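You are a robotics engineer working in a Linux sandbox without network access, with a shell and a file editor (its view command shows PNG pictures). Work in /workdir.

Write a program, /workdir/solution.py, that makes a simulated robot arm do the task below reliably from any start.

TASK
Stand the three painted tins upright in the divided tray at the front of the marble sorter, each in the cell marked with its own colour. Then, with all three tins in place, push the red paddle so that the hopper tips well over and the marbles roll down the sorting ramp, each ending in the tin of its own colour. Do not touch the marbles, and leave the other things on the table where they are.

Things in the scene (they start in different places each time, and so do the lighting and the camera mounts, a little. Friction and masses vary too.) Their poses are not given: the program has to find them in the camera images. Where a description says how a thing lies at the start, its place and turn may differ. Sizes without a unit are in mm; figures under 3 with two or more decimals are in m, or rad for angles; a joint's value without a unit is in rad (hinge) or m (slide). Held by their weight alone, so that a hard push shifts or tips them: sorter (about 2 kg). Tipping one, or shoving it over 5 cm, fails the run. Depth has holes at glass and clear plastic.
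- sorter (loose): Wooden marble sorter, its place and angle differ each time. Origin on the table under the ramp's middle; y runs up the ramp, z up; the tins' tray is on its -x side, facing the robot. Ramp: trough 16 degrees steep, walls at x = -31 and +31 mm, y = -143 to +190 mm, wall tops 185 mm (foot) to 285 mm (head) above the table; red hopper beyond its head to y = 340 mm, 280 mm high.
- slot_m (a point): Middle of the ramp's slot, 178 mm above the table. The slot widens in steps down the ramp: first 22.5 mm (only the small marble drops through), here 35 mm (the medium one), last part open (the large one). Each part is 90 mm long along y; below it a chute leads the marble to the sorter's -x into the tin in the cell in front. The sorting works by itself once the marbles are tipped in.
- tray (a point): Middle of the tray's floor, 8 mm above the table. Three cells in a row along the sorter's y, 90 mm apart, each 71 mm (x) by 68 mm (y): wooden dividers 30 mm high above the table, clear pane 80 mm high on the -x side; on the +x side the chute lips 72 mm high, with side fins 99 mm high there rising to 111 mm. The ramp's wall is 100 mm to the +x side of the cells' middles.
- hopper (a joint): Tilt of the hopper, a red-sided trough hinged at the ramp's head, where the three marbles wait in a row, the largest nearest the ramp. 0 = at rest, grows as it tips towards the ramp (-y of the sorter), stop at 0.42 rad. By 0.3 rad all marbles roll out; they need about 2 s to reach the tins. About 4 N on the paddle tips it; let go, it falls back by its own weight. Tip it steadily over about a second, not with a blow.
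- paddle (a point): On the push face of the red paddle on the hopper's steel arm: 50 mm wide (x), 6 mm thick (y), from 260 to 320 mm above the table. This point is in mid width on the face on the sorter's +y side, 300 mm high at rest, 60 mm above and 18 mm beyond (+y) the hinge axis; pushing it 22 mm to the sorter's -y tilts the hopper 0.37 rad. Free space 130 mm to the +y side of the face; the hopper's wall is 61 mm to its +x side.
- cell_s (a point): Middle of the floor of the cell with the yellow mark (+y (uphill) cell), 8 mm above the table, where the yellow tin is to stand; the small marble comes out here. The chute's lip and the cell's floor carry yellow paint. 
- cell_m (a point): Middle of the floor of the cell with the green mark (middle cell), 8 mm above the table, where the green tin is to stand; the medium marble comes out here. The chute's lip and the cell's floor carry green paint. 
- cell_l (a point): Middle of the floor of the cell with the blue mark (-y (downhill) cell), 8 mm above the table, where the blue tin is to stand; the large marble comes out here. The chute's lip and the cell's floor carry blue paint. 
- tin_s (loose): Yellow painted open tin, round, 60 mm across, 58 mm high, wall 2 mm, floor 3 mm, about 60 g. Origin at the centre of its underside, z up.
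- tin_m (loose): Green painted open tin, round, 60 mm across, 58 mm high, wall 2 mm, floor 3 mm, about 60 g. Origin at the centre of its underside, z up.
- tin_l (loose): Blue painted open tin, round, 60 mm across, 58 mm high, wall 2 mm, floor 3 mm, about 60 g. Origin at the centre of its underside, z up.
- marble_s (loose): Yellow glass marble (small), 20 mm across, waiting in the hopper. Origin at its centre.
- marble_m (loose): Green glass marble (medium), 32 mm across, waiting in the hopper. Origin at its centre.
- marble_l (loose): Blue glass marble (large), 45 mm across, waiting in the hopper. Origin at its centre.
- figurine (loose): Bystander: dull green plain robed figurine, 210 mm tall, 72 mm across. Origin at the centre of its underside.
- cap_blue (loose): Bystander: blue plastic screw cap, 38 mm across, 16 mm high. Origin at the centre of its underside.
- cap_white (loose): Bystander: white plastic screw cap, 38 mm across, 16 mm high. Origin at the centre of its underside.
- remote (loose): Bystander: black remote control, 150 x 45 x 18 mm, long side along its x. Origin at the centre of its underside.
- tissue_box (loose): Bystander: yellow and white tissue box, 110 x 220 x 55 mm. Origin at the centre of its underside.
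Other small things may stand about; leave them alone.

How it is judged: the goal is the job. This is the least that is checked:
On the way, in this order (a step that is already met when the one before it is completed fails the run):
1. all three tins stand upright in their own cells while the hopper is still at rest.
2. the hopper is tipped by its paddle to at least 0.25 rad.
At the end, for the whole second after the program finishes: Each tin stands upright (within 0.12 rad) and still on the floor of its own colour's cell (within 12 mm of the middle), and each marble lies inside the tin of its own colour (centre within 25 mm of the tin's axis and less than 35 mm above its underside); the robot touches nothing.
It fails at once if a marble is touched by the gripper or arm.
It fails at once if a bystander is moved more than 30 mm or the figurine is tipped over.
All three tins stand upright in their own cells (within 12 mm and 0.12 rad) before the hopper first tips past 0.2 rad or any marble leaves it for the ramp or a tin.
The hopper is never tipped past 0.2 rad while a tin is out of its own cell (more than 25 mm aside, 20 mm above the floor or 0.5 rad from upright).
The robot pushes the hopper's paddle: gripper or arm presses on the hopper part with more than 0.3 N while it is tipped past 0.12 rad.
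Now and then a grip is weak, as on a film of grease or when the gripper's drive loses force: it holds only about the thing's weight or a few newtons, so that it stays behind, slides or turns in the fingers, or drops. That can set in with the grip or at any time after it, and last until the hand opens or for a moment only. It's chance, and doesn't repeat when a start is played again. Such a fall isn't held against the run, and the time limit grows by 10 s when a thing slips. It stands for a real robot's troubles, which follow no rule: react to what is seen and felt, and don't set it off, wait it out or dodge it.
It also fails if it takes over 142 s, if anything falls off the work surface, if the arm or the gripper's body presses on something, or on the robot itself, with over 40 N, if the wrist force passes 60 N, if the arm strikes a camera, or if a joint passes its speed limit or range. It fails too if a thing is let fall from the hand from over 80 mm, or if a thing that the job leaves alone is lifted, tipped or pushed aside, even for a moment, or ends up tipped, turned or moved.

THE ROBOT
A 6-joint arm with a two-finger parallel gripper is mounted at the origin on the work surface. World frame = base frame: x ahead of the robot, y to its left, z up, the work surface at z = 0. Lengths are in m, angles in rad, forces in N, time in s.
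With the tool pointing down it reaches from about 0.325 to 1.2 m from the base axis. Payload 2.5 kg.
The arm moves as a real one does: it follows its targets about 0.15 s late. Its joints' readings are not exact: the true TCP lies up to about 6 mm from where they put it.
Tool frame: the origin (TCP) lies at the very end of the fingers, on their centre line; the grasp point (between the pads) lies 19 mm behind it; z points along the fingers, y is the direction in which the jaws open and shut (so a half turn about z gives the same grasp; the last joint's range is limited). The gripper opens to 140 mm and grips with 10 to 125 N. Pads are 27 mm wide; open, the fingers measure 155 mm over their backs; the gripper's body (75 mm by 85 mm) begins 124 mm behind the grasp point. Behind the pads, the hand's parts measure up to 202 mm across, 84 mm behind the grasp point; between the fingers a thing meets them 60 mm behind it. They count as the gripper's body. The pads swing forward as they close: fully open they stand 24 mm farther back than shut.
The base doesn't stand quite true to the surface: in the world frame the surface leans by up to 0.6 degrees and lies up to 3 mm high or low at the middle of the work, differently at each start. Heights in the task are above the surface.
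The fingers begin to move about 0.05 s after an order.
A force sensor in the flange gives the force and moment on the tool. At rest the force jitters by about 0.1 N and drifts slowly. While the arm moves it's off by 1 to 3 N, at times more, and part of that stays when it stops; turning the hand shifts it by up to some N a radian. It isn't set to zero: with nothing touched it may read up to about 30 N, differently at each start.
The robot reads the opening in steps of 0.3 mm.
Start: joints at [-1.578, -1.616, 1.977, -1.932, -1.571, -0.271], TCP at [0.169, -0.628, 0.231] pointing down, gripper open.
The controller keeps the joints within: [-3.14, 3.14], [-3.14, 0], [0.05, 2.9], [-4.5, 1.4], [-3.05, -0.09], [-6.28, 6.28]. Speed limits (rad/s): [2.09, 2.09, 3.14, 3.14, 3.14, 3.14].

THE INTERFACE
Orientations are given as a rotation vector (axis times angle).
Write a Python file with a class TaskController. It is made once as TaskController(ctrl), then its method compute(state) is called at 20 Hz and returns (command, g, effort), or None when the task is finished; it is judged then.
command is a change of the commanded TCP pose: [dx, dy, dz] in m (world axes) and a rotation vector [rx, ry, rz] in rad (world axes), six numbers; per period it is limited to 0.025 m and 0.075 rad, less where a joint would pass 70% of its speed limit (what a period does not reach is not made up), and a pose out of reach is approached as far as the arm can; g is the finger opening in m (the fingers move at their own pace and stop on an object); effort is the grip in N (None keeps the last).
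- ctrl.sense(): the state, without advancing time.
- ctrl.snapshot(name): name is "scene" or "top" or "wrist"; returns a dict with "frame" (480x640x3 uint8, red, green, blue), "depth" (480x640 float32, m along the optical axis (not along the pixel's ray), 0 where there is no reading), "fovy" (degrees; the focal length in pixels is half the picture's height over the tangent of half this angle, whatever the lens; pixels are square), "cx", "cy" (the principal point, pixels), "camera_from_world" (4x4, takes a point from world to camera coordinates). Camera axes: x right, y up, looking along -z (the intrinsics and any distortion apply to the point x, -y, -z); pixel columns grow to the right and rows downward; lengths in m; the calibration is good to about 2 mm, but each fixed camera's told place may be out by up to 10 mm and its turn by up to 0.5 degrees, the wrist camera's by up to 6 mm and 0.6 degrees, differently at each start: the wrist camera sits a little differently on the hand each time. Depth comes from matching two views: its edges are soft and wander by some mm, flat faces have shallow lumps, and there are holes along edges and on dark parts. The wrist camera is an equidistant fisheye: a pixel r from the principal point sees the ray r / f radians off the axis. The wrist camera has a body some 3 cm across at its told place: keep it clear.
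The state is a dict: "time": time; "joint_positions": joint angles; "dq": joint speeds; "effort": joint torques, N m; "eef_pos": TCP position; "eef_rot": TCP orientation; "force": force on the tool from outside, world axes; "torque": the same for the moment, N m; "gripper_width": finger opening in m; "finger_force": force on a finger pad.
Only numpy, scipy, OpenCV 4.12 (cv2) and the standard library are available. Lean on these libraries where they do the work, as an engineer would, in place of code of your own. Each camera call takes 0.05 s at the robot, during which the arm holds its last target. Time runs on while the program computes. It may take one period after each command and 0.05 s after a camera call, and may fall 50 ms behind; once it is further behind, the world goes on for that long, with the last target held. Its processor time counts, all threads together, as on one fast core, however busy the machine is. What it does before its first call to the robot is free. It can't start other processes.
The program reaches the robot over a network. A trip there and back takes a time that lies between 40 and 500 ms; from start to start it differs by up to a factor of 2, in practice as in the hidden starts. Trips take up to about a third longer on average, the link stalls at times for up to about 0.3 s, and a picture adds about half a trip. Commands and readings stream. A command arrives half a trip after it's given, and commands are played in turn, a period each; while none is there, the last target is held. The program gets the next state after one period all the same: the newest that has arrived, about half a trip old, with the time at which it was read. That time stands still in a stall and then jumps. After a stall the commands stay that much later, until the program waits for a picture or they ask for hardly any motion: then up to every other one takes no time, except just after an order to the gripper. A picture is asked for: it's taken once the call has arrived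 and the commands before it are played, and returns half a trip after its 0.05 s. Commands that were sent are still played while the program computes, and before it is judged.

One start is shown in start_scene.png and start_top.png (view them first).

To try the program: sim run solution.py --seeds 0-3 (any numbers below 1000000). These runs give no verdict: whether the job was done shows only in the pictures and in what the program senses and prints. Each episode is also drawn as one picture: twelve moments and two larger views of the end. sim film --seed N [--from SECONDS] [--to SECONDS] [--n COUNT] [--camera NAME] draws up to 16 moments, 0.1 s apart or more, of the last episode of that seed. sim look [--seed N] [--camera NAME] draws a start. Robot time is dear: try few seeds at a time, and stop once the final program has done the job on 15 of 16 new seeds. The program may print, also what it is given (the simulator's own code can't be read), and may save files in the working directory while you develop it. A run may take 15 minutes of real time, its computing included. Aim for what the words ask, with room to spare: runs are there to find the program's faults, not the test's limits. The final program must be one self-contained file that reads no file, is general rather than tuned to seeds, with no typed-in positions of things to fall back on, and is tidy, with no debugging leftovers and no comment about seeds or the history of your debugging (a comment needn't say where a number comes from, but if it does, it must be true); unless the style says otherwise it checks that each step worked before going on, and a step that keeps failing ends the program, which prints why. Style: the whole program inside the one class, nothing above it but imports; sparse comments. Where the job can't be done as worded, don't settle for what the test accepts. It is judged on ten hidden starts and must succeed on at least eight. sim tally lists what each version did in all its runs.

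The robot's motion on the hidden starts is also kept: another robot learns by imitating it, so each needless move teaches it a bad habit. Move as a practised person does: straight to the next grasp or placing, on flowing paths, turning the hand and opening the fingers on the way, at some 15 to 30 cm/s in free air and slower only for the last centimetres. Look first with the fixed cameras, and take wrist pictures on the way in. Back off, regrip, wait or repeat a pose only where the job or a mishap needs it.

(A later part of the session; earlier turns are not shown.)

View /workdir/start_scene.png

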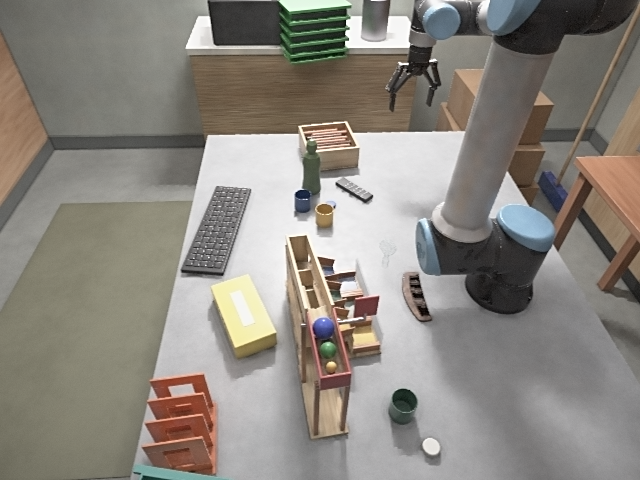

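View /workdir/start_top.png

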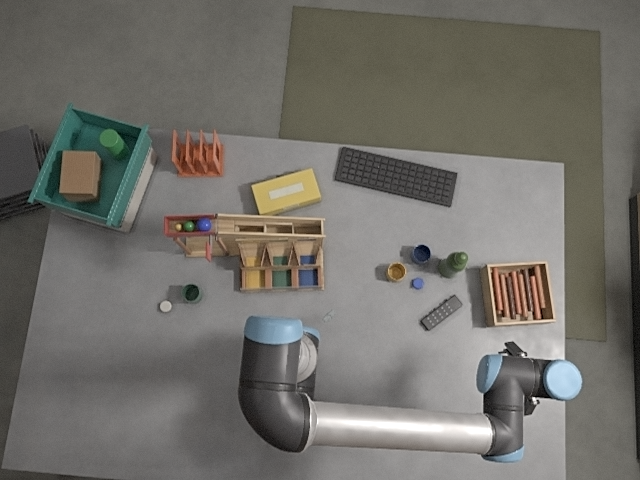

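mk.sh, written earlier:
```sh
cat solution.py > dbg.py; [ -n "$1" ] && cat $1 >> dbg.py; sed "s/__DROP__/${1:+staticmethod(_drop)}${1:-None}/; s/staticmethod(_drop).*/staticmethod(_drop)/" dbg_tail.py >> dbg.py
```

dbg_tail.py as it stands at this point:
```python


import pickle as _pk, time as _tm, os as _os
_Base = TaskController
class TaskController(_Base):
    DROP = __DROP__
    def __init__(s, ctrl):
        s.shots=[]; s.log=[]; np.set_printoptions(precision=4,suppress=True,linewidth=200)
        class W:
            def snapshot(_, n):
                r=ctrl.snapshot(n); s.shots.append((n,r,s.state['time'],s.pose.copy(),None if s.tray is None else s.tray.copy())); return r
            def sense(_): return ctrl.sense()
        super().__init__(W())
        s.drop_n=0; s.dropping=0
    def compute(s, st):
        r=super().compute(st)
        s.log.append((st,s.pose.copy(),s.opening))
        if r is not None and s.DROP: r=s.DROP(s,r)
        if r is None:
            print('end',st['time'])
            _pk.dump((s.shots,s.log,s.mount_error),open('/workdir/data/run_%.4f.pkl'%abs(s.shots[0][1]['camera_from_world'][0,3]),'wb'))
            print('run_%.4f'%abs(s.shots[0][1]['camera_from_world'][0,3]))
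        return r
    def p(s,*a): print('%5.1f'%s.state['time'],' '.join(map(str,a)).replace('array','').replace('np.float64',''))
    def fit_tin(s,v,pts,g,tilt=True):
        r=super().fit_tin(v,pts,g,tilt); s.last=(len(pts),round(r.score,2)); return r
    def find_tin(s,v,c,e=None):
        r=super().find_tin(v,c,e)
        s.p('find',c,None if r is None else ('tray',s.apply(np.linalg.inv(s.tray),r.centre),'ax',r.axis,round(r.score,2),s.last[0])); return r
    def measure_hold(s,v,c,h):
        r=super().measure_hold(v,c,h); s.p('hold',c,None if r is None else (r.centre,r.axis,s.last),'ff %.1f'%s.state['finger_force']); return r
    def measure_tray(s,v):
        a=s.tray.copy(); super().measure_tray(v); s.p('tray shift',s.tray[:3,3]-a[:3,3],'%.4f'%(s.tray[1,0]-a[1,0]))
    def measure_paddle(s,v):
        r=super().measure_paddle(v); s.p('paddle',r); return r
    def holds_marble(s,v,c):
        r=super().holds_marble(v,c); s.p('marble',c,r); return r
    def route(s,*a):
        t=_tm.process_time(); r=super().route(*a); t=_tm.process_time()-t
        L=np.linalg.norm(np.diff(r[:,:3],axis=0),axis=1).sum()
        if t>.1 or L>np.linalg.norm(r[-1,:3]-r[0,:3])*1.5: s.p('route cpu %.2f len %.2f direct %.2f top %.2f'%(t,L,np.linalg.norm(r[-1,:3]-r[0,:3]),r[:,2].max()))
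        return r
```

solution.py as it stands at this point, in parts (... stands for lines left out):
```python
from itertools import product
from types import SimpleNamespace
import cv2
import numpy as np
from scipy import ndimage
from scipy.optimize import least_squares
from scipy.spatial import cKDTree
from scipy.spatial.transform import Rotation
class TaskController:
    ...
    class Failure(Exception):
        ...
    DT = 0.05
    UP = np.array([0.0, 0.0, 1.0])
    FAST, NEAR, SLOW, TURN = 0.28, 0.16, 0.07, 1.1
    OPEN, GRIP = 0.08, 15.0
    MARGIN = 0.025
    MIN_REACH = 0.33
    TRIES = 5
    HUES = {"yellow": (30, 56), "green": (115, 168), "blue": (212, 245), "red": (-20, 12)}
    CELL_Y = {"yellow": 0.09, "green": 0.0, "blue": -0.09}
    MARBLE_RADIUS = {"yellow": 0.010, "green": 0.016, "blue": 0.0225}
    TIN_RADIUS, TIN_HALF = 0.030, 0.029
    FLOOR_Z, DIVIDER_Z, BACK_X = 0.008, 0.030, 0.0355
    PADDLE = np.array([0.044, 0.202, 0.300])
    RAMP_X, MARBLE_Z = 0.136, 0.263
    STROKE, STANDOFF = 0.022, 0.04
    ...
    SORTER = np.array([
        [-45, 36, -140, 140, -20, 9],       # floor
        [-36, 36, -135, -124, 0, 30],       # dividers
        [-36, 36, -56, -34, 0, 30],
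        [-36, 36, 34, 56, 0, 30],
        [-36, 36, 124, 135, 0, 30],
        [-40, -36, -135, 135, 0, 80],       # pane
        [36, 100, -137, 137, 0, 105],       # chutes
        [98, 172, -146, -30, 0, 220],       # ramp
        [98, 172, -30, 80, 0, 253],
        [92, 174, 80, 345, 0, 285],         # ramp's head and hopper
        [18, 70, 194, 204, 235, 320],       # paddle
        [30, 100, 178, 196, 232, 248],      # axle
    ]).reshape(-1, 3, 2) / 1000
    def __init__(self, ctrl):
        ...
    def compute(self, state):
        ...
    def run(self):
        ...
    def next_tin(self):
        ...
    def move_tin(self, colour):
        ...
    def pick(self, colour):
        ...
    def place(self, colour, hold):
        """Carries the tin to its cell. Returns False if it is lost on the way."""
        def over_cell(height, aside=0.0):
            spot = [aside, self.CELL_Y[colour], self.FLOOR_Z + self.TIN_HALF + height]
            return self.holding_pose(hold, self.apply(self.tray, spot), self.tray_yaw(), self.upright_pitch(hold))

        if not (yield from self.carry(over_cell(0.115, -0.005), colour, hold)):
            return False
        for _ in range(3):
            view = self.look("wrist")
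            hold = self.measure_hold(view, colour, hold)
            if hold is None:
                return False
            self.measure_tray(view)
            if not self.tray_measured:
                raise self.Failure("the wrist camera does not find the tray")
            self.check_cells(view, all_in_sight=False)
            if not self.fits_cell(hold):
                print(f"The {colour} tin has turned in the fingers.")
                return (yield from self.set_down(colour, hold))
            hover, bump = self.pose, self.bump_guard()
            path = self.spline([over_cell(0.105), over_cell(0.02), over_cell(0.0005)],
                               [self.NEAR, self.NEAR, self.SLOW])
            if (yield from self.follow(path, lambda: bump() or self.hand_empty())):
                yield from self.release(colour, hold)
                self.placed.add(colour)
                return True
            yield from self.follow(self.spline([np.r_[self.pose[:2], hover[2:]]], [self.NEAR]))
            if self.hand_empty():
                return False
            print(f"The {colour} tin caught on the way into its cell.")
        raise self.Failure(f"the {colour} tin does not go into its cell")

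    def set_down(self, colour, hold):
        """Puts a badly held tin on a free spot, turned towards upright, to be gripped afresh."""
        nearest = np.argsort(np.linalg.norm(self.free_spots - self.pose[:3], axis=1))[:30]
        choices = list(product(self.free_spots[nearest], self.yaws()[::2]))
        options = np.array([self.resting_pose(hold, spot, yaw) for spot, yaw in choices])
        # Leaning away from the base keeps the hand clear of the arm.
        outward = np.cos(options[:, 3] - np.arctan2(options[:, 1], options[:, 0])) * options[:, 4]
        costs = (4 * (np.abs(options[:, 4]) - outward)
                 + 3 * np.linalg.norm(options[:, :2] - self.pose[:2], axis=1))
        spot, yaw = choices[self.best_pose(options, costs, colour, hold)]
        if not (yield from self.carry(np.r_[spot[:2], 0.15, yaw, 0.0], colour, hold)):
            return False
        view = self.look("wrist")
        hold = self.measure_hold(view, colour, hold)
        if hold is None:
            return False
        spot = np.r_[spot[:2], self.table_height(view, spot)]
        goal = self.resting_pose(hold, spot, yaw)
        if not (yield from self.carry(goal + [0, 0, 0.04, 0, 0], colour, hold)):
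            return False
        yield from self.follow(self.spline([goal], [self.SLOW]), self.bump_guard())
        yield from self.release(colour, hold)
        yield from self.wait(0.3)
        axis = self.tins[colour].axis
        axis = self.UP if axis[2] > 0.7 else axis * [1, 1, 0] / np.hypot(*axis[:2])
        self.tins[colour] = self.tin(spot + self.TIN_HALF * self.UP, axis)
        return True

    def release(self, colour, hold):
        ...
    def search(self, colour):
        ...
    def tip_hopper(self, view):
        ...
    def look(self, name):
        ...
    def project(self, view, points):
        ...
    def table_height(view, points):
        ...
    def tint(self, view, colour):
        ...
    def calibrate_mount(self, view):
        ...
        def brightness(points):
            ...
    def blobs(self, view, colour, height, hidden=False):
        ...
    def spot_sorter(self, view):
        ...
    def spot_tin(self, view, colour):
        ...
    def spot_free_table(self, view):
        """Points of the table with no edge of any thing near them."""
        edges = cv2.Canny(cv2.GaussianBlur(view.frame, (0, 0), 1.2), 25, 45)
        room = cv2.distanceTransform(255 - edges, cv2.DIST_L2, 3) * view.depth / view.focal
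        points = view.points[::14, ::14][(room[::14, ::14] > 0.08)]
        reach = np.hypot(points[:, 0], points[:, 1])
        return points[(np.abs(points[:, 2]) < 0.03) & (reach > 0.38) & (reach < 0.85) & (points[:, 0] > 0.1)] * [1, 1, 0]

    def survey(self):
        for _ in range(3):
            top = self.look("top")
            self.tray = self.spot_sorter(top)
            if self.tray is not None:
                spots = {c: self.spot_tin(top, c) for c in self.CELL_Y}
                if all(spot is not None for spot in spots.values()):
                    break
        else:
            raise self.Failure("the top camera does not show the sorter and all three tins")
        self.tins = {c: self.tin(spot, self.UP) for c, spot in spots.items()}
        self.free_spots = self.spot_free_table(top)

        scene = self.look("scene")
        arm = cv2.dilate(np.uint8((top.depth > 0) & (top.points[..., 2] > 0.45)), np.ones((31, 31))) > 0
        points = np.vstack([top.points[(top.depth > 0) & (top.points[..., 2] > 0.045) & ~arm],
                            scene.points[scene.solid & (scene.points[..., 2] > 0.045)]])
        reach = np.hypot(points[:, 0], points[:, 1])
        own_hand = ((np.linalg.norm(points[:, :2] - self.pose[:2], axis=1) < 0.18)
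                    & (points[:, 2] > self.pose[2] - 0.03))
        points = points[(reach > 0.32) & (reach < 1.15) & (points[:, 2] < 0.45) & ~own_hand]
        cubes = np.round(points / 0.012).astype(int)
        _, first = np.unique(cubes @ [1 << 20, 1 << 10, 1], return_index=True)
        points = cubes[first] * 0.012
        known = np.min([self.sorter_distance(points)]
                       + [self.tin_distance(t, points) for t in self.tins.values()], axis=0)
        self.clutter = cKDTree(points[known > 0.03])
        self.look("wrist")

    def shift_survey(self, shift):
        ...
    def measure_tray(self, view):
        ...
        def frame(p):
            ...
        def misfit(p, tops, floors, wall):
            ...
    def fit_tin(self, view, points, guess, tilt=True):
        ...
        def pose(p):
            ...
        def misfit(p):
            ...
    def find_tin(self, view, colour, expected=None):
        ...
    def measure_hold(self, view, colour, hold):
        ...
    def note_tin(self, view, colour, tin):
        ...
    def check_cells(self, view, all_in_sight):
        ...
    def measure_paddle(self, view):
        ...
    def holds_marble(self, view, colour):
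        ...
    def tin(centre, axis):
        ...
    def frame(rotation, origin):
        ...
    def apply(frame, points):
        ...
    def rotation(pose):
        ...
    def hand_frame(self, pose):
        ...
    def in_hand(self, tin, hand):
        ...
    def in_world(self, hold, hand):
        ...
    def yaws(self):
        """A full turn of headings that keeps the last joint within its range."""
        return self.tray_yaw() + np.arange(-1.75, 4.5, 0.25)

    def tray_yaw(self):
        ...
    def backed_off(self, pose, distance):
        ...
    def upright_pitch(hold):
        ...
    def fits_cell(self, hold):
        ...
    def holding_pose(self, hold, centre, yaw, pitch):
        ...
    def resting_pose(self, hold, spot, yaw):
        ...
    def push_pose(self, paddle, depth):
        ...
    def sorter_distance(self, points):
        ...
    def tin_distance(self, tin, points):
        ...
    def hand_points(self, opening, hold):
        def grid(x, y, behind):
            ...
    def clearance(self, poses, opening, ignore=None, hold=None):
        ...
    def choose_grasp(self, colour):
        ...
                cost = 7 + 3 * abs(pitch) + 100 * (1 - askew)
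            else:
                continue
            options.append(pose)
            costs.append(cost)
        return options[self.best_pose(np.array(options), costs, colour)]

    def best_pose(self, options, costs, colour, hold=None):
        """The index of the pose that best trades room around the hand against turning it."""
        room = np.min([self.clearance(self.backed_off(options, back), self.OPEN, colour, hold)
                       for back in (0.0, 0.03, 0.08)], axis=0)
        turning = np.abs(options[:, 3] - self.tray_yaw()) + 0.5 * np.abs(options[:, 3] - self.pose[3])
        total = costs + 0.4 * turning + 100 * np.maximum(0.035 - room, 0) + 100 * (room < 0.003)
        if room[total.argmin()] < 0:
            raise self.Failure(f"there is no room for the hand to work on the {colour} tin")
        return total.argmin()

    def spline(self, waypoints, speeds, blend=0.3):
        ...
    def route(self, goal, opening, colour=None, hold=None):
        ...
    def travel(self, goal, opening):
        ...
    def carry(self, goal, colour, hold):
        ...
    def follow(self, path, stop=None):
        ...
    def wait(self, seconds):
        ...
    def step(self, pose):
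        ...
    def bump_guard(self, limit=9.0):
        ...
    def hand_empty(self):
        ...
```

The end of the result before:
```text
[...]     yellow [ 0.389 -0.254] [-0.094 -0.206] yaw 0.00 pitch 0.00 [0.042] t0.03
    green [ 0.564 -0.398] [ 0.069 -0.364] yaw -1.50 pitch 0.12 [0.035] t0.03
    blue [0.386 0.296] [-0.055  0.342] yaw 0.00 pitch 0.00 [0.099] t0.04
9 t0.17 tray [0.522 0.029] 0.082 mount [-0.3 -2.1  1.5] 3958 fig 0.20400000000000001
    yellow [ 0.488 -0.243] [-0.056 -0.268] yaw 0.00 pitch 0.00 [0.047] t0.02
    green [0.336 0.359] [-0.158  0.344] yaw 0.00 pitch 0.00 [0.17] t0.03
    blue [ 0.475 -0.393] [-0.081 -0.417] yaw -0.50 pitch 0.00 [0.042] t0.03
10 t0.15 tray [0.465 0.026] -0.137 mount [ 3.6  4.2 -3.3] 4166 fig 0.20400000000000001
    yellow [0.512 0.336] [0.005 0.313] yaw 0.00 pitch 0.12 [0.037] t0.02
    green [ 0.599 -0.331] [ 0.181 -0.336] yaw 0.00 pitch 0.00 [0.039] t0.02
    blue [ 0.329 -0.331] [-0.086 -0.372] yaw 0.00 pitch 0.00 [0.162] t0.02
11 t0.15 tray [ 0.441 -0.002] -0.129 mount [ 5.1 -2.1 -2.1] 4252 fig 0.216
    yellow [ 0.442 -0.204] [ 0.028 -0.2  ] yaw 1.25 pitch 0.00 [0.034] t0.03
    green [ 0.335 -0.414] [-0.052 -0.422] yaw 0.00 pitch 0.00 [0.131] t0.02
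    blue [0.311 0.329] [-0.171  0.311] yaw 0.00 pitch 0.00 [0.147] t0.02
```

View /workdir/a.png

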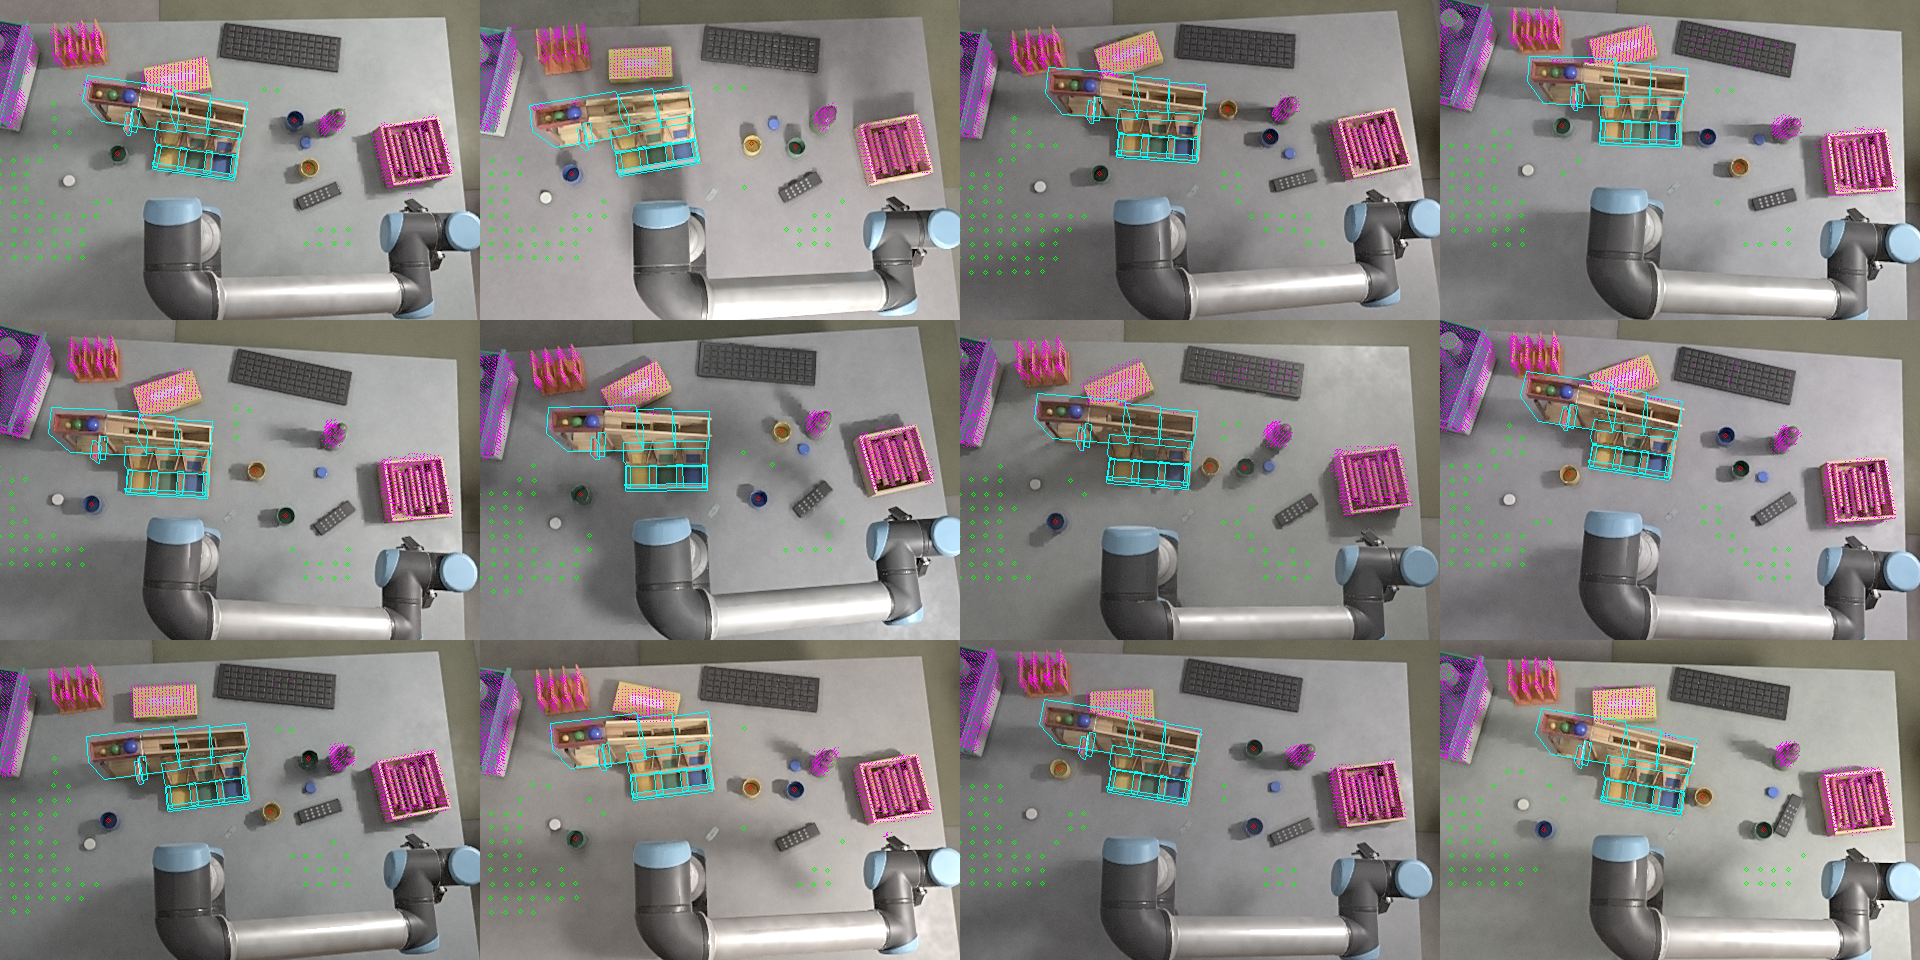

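```bash
cd /workdir; python3 - <<'E'
s=open('solution.py').read()
def rep(a,b):
    global s
    assert s.count(a)==1,a
    s=s.replace(a,b)
def sub(a,b,new):
    global s
    i=s.index(a);j=s.index(b,i);s=s[:i]+new+s[j:]
rep("np.arange(-1.75, 4.5, 0.25)","np.arange(-1.5, 4.8, 0.25)")
rep('''        return points[(np.abs(points[:, 2]) < 0.03) & (reach > 0.38) & (reach < 0.85) & (points[:, 0] > 0.1)] * [1, 1, 0]''','''        usable = (np.abs(points[:, 2]) < 0.03) & (reach > 0.38) & (reach < 0.85) & (points[:, 0] > 0.12)
        return points[usable] * [1, 1, 0]''')
sub("        nearest = np.argsort(np.linalg.norm(self.free_spots","        spot = np.r_[spot[:2], self.table_height",'''        for _ in range(3):
            spot, yaw = self.choose_resting_place(colour, hold)
            if not (yield from self.carry(np.r_[spot[:2], 0.15, yaw, 0.0], colour, hold)):
                return False
            view = self.look("wrist")
            planned, hold = hold, self.measure_hold(view, colour, hold)
            if hold is None:
                return False
            if hold.axis @ planned.axis > 0.8 or abs(hold.axis[1]) > 0.7:
                break
''')
rep("    def best_pose(",'''    def choose_resting_place(self, colour, hold):
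        nearest = np.argsort(np.linalg.norm(self.free_spots - self.pose[:3], axis=1))[:24]
        choices = list(product(self.free_spots[nearest], self.yaws()[::2]))
        if not choices:
            raise self.Failure(f"there is no free spot to put the {colour} tin down")
        options = np.array([self.resting_pose(hold, spot, yaw) for spot, yaw in choices])
        # Leaning away from the base keeps the hand clear of the arm.
        outward = np.cos(options[:, 3] - np.arctan2(options[:, 1], options[:, 0])) * options[:, 4]
        costs = (6 * (np.abs(options[:, 4]) - outward)
                 + 3 * np.linalg.norm(options[:, :2] - self.pose[:2], axis=1))
        return choices[self.best_pose(options, costs, colour, hold)]

    def best_pose(''')
open('solution.py','w').write(s)
s=open('dbg_tail.py').read()
s+='''    def choose_grasp(s,c):
        t=_tm.process_time(); r=super().choose_grasp(c); t=_tm.process_time()-t
        if s.tins[c].axis[2]<.98 or s.tries[c]>1: s.p('grasp',c,'yaw %.2f pitch %.2f room %.3f cpu %.2f'%(r[3]-s.tray_yaw(),r[4],s.clearance(r[None],.08,c)[0],t))
        return r
    def choose_resting_place(s,c,h):
        r=super().choose_resting_place(c,h); s.p('rest',r[0],r[1]-s.tray_yaw(),s.resting_pose(h,*r)[4]); return r
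    def look(s,n):
        v=super().look(n)
        if n=='wrist':
            e=np.linalg.inv(s.hand_frame(s.pose))@v.hand; a=Rotation.from_matrix(e[:3,:3]).magnitude()
            if np.linalg.norm(e[:3,3])>.012 or a>.06: s.p('LAG',e[:3,3],a)
        return v
'''
open('dbg_tail.py','w').write(s)
E
sh mk.sh drop1.py; sim run dbg.py --seeds 3-5 | grep -v -e 'tray shift' | sed "s/[]()',[]//g"
```

```text
seed 3: ran 70.65 s 2.01 s of it while the program computed
  peaks forces smoothed over 0.04 s; joint_speed as a share of its limit: {wrist_N: 14.55 joint_speed: 0.48}
  printed:
      4.2 find yellow tray -0.119  -0.3274  0.0234 ax 0. 0. 1. 1.0 3272
      6.7 DROP yellow 0.277
    The yellow tin slipped from the hand.
      8.6 find yellow tray -0.0794 -0.0645  0.0295 ax -0.046  -0.9989 -0.0035 0.99 2046
      8.6 grasp yellow yaw 0.00 pitch 0.00 room 0.026 cpu 0.06
     10.3 find yellow tray -0.0771 -0.0629  0.0286 ax  0.0425  0.999  -0.0158 0.99 2623
     10.3 grasp yellow yaw 0.00 pitch 0.00 room 0.023 cpu 0.06
     10.3 route cpu 0.00 len 0.02 direct 0.00 top 0.11
     11.7 find yellow tray -0.0773 -0.064   0.0284 ax  0.0428  0.9989 -0.0173 0.99 2597
     14.5 hold yellow -0.0004 -0.0011 -0.0074 -0.0183  0.9997  0.0138 9671 0.23 ff 15.4
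     14.5 rest  0.29   -0.2732  0.     0.0 0.0
     16.6 hold yellow -0.0004 -0.0006 -0.0074  0.0232 -0.9996 -0.0174 9424 0.27 ff 15.4
     19.0 grasp yellow yaw 1.55 pitch 0.50 room 0.129 cpu 0.06
     19.0 route cpu 0.00 len 0.14 direct 0.07 top 0.11
     21.9 find yellow tray -0.2229 -0.2809  0.0278 ax  0.0262  0.9997 -0.0036 0.98 3244
     21.9 grasp yellow yaw 1.53 pitch 0.00 room 0.094 cpu 0.06
     21.9 route cpu 0.01 len 0.08 direct 0.03 top 0.11
     23.7 find yellow tray -0.2233 -0.2812  0.0266 ax  0.0356  0.9994 -0.0024 0.99 2776
     26.5 hold yellow  0.0002 -0.0002 -0.0122 -1.      0.0012 -0.0024 10628 0.99 ff 15.2
     26.5 rest  0.29   -0.2732  0.     2.0 1.0
     28.1 hold yellow -0.     -0.0003 -0.0121 -1.     -0.0022 -0.001  10639 0.99 ff 15.2
     31.1 grasp yellow yaw 0.00 pitch 0.00 room 0.093 cpu 0.02
     31.1 route cpu 0.21 len 0.16 direct 0.07 top 0.10
     34.7 find yellow tray -0.2115 -0.3023  0.0262 ax 0. 0. 1. 0.99 3559
     39.0 hold yellow -0.0003 -0.0002 -0.0002  0.0019 -0.0056 -1.     7072 0.99 ff 15.6
     42.6 find green tray 0.0052 0.2664 0.0303 ax 0. 0. 1. 1.0 4426
     44.9 DROP green 0.159
    The green tin slipped from the hand.
     46.7 find green tray -0.0774  0.2172  0.0287 ax 0. 0. 1. 0.99 3412
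     48.6 find blue tray -0.0136 -0.2254  0.0269 ax 0. 0. 1. 1.0 3369
     51.9 hold blue -0.0002 -0.0001 -0.0002 -0.0065 -0.0046 -1.     6457 0.99 ff 15.2
     51.9 find yellow tray 0.     0.0891 0.0373 ax 0. 0. 1. 0.88 3273
     53.4 grasp green yaw -0.25 pitch 0.00 room 0.044 cpu 0.03
     55.9 find green tray -0.0798  0.2124  0.0307 ax 0. 0. 1. 1.0 3433
     59.4 hold green -0.     -0.0003 -0.0002 -0.0019 -0.0029 -1.     6153 0.99 ff 15.6
     59.4 find blue tray  0.0009 -0.0898  0.0374 ax 0. 0. 1. 0.96 3014
     59.4 find yellow tray 0.0008 0.0897 0.0374 ax 0. 0. 1. 0.96 3337
     60.9 route cpu 0.12 len 0.50 direct 0.36 top 0.30
     63.9 find blue tray  0.002  -0.0924  0.0404 ax 0. 0. 1. 0.94 1370
     63.9 find green tray  0.0013 -0.0035  0.0394 ax 0. 0. 1. 0.98 1005
     63.9 find yellow tray 0.001  0.0868 0.0392 ax 0. 0. 1. 0.81 1973
     63.9 paddle 0.0434 0.201  0.3   
     69.2 marble yellow True
     69.2 marble green True
     69.2 marble blue True
    Done: each marble lies in the tin of its colour.
    end 68.6083
    run_0.0699
seed 4: stopped at 52.06 s: the arm or the grippers body pressed on something with over 40 N 52.06 s 2.06 s of it while the program computed
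  peaks forces smoothed over 0.04 s; joint_speed as a share of its limit: {wrist_N: 39.64 joint_speed: 0.68}
  printed:
      4.5 find green tray -0.0896 -0.4055  0.0307 ax 0. 0. 1. 1.0 3243
      6.8 DROP green 0.274
    The green tin slipped from the hand.
      8.6 find green tray -0.0182 -0.2969  0.0293 ax  0.6711 -0.7405 -0.0363 1.0 1525
      8.6 grasp green yaw -0.75 pitch 0.00 room 0.004 cpu 0.05
     10.6 find green tray -0.0198 -0.2949  0.0289 ax  0.6485 -0.761  -0.0192 1.0 2657
     13.5 hold green -0.0006 -0.0001 -0.0123 -0.9901 -0.1387 -0.0228 8876 0.98 ff 14.4
     13.5 rest  0.2153 -0.3229 -0.     2.0 1.0
     17.2 hold green -0.0003  0.0001 -0.0123 -0.9917 -0.1264 -0.0231 9583 0.99 ff 14.4
     20.2 grasp green yaw 0.00 pitch 0.00 room 0.083 cpu 0.02
     20.2 route cpu 0.20 len 0.21 direct 0.07 top 0.11
     23.7 find green tray -0.2171 -0.4435  0.0271 ax 0. 0. 1. 0.99 3217
     28.1 hold green -0.0001 -0.0001  0.0021 -0.0073  0.0048 -1.     4228 0.99 ff 23.2
     31.9 find blue tray -0.0844  0.2491  0.0303 ax 0. 0. 1. 1.0 3545
     34.4 DROP blue 0.165
    The blue tin slipped from the hand.
     36.1 find blue tray -0.176   0.0195  0.0292 ax -0.9465  0.3222 -0.0168 1.0 1920
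     36.1 grasp blue yaw -0.35 pitch -0.25 room 0.039 cpu 0.05
     38.2 find blue tray -0.1753  0.0196  0.0297 ax -0.9493  0.314  -0.0148 1.0 2494
     41.1 hold blue  0.0008 -0.0001 -0.0119 -0.9677  0.0036 -0.252  9519 0.99 ff 15.2
     41.1 rest 0.1296 0.3805 0.     -1.5 1.0
     43.4 hold blue  0.0012 -0.     -0.0118  0.9676 -0.0159  0.252  9517 0.23 ff 15.2
     43.4 rest  0.1758  0.3873 -0.     1.0 -1.0
     46.9 hold blue -0.0022 -0.0001 -0.0127 -0.9679  0.0034 -0.2515 9393 0.58 ff 15.2
     46.9 rest 0.127  0.4278 0.     -1.5 1.0
     50.3 hold blue  0.0016  0.0001 -0.0116  0.9661 -0.0056  0.2582 9410 0.97 ff 15.2
seed 5: ran 26.5 s 0.5 s of it while the program computed
  peaks forces smoothed over 0.04 s; joint_speed as a share of its limit: {wrist_N: 6.16 joint_speed: 0.48}
  printed:
      5.2 find blue tray -0.0834 -0.3064  0.0251 ax 0. 0. 1. 1.0 3237
      7.0 DROP blue 0.23
    The blue tin slipped from the hand.
      9.2 find blue tray -0.0855 -0.2866  0.029  ax 0. 0. 1. 0.99 3067
      9.2 grasp blue yaw 0.00 pitch 0.00 room 0.086 cpu 0.02
     11.3 find blue tray -0.0832 -0.2852  0.0285 ax 0. 0. 1. 1.0 3231
     15.0 hold blue  0.0003  0.0012 -0.0001 -0.008  -0.0019 -1.     6029 0.99 ff 15.2
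     19.3 find yellow tray  0.15   -0.3958  0.0303 ax 0. 0. 1. 0.99 3707
     22.6 DROP yellow 0.159
    The yellow tin slipped from the hand.
     24.8 find yellow tray -0.0027 -0.1017  0.0914 ax -0.1598 -0.8248  0.5424 0.98 2033
    Stopped: there is no room for the hand to work on the yellow tin
    end 24.025
    run_0.0124
seed 3 drawn picture: /workdir/pics/film_25_3.png
seed 4 drawn picture: /workdir/pics/film_25_4.png
seed 5 drawn picture: /workdir/pics/film_25_5.png
3 run
```

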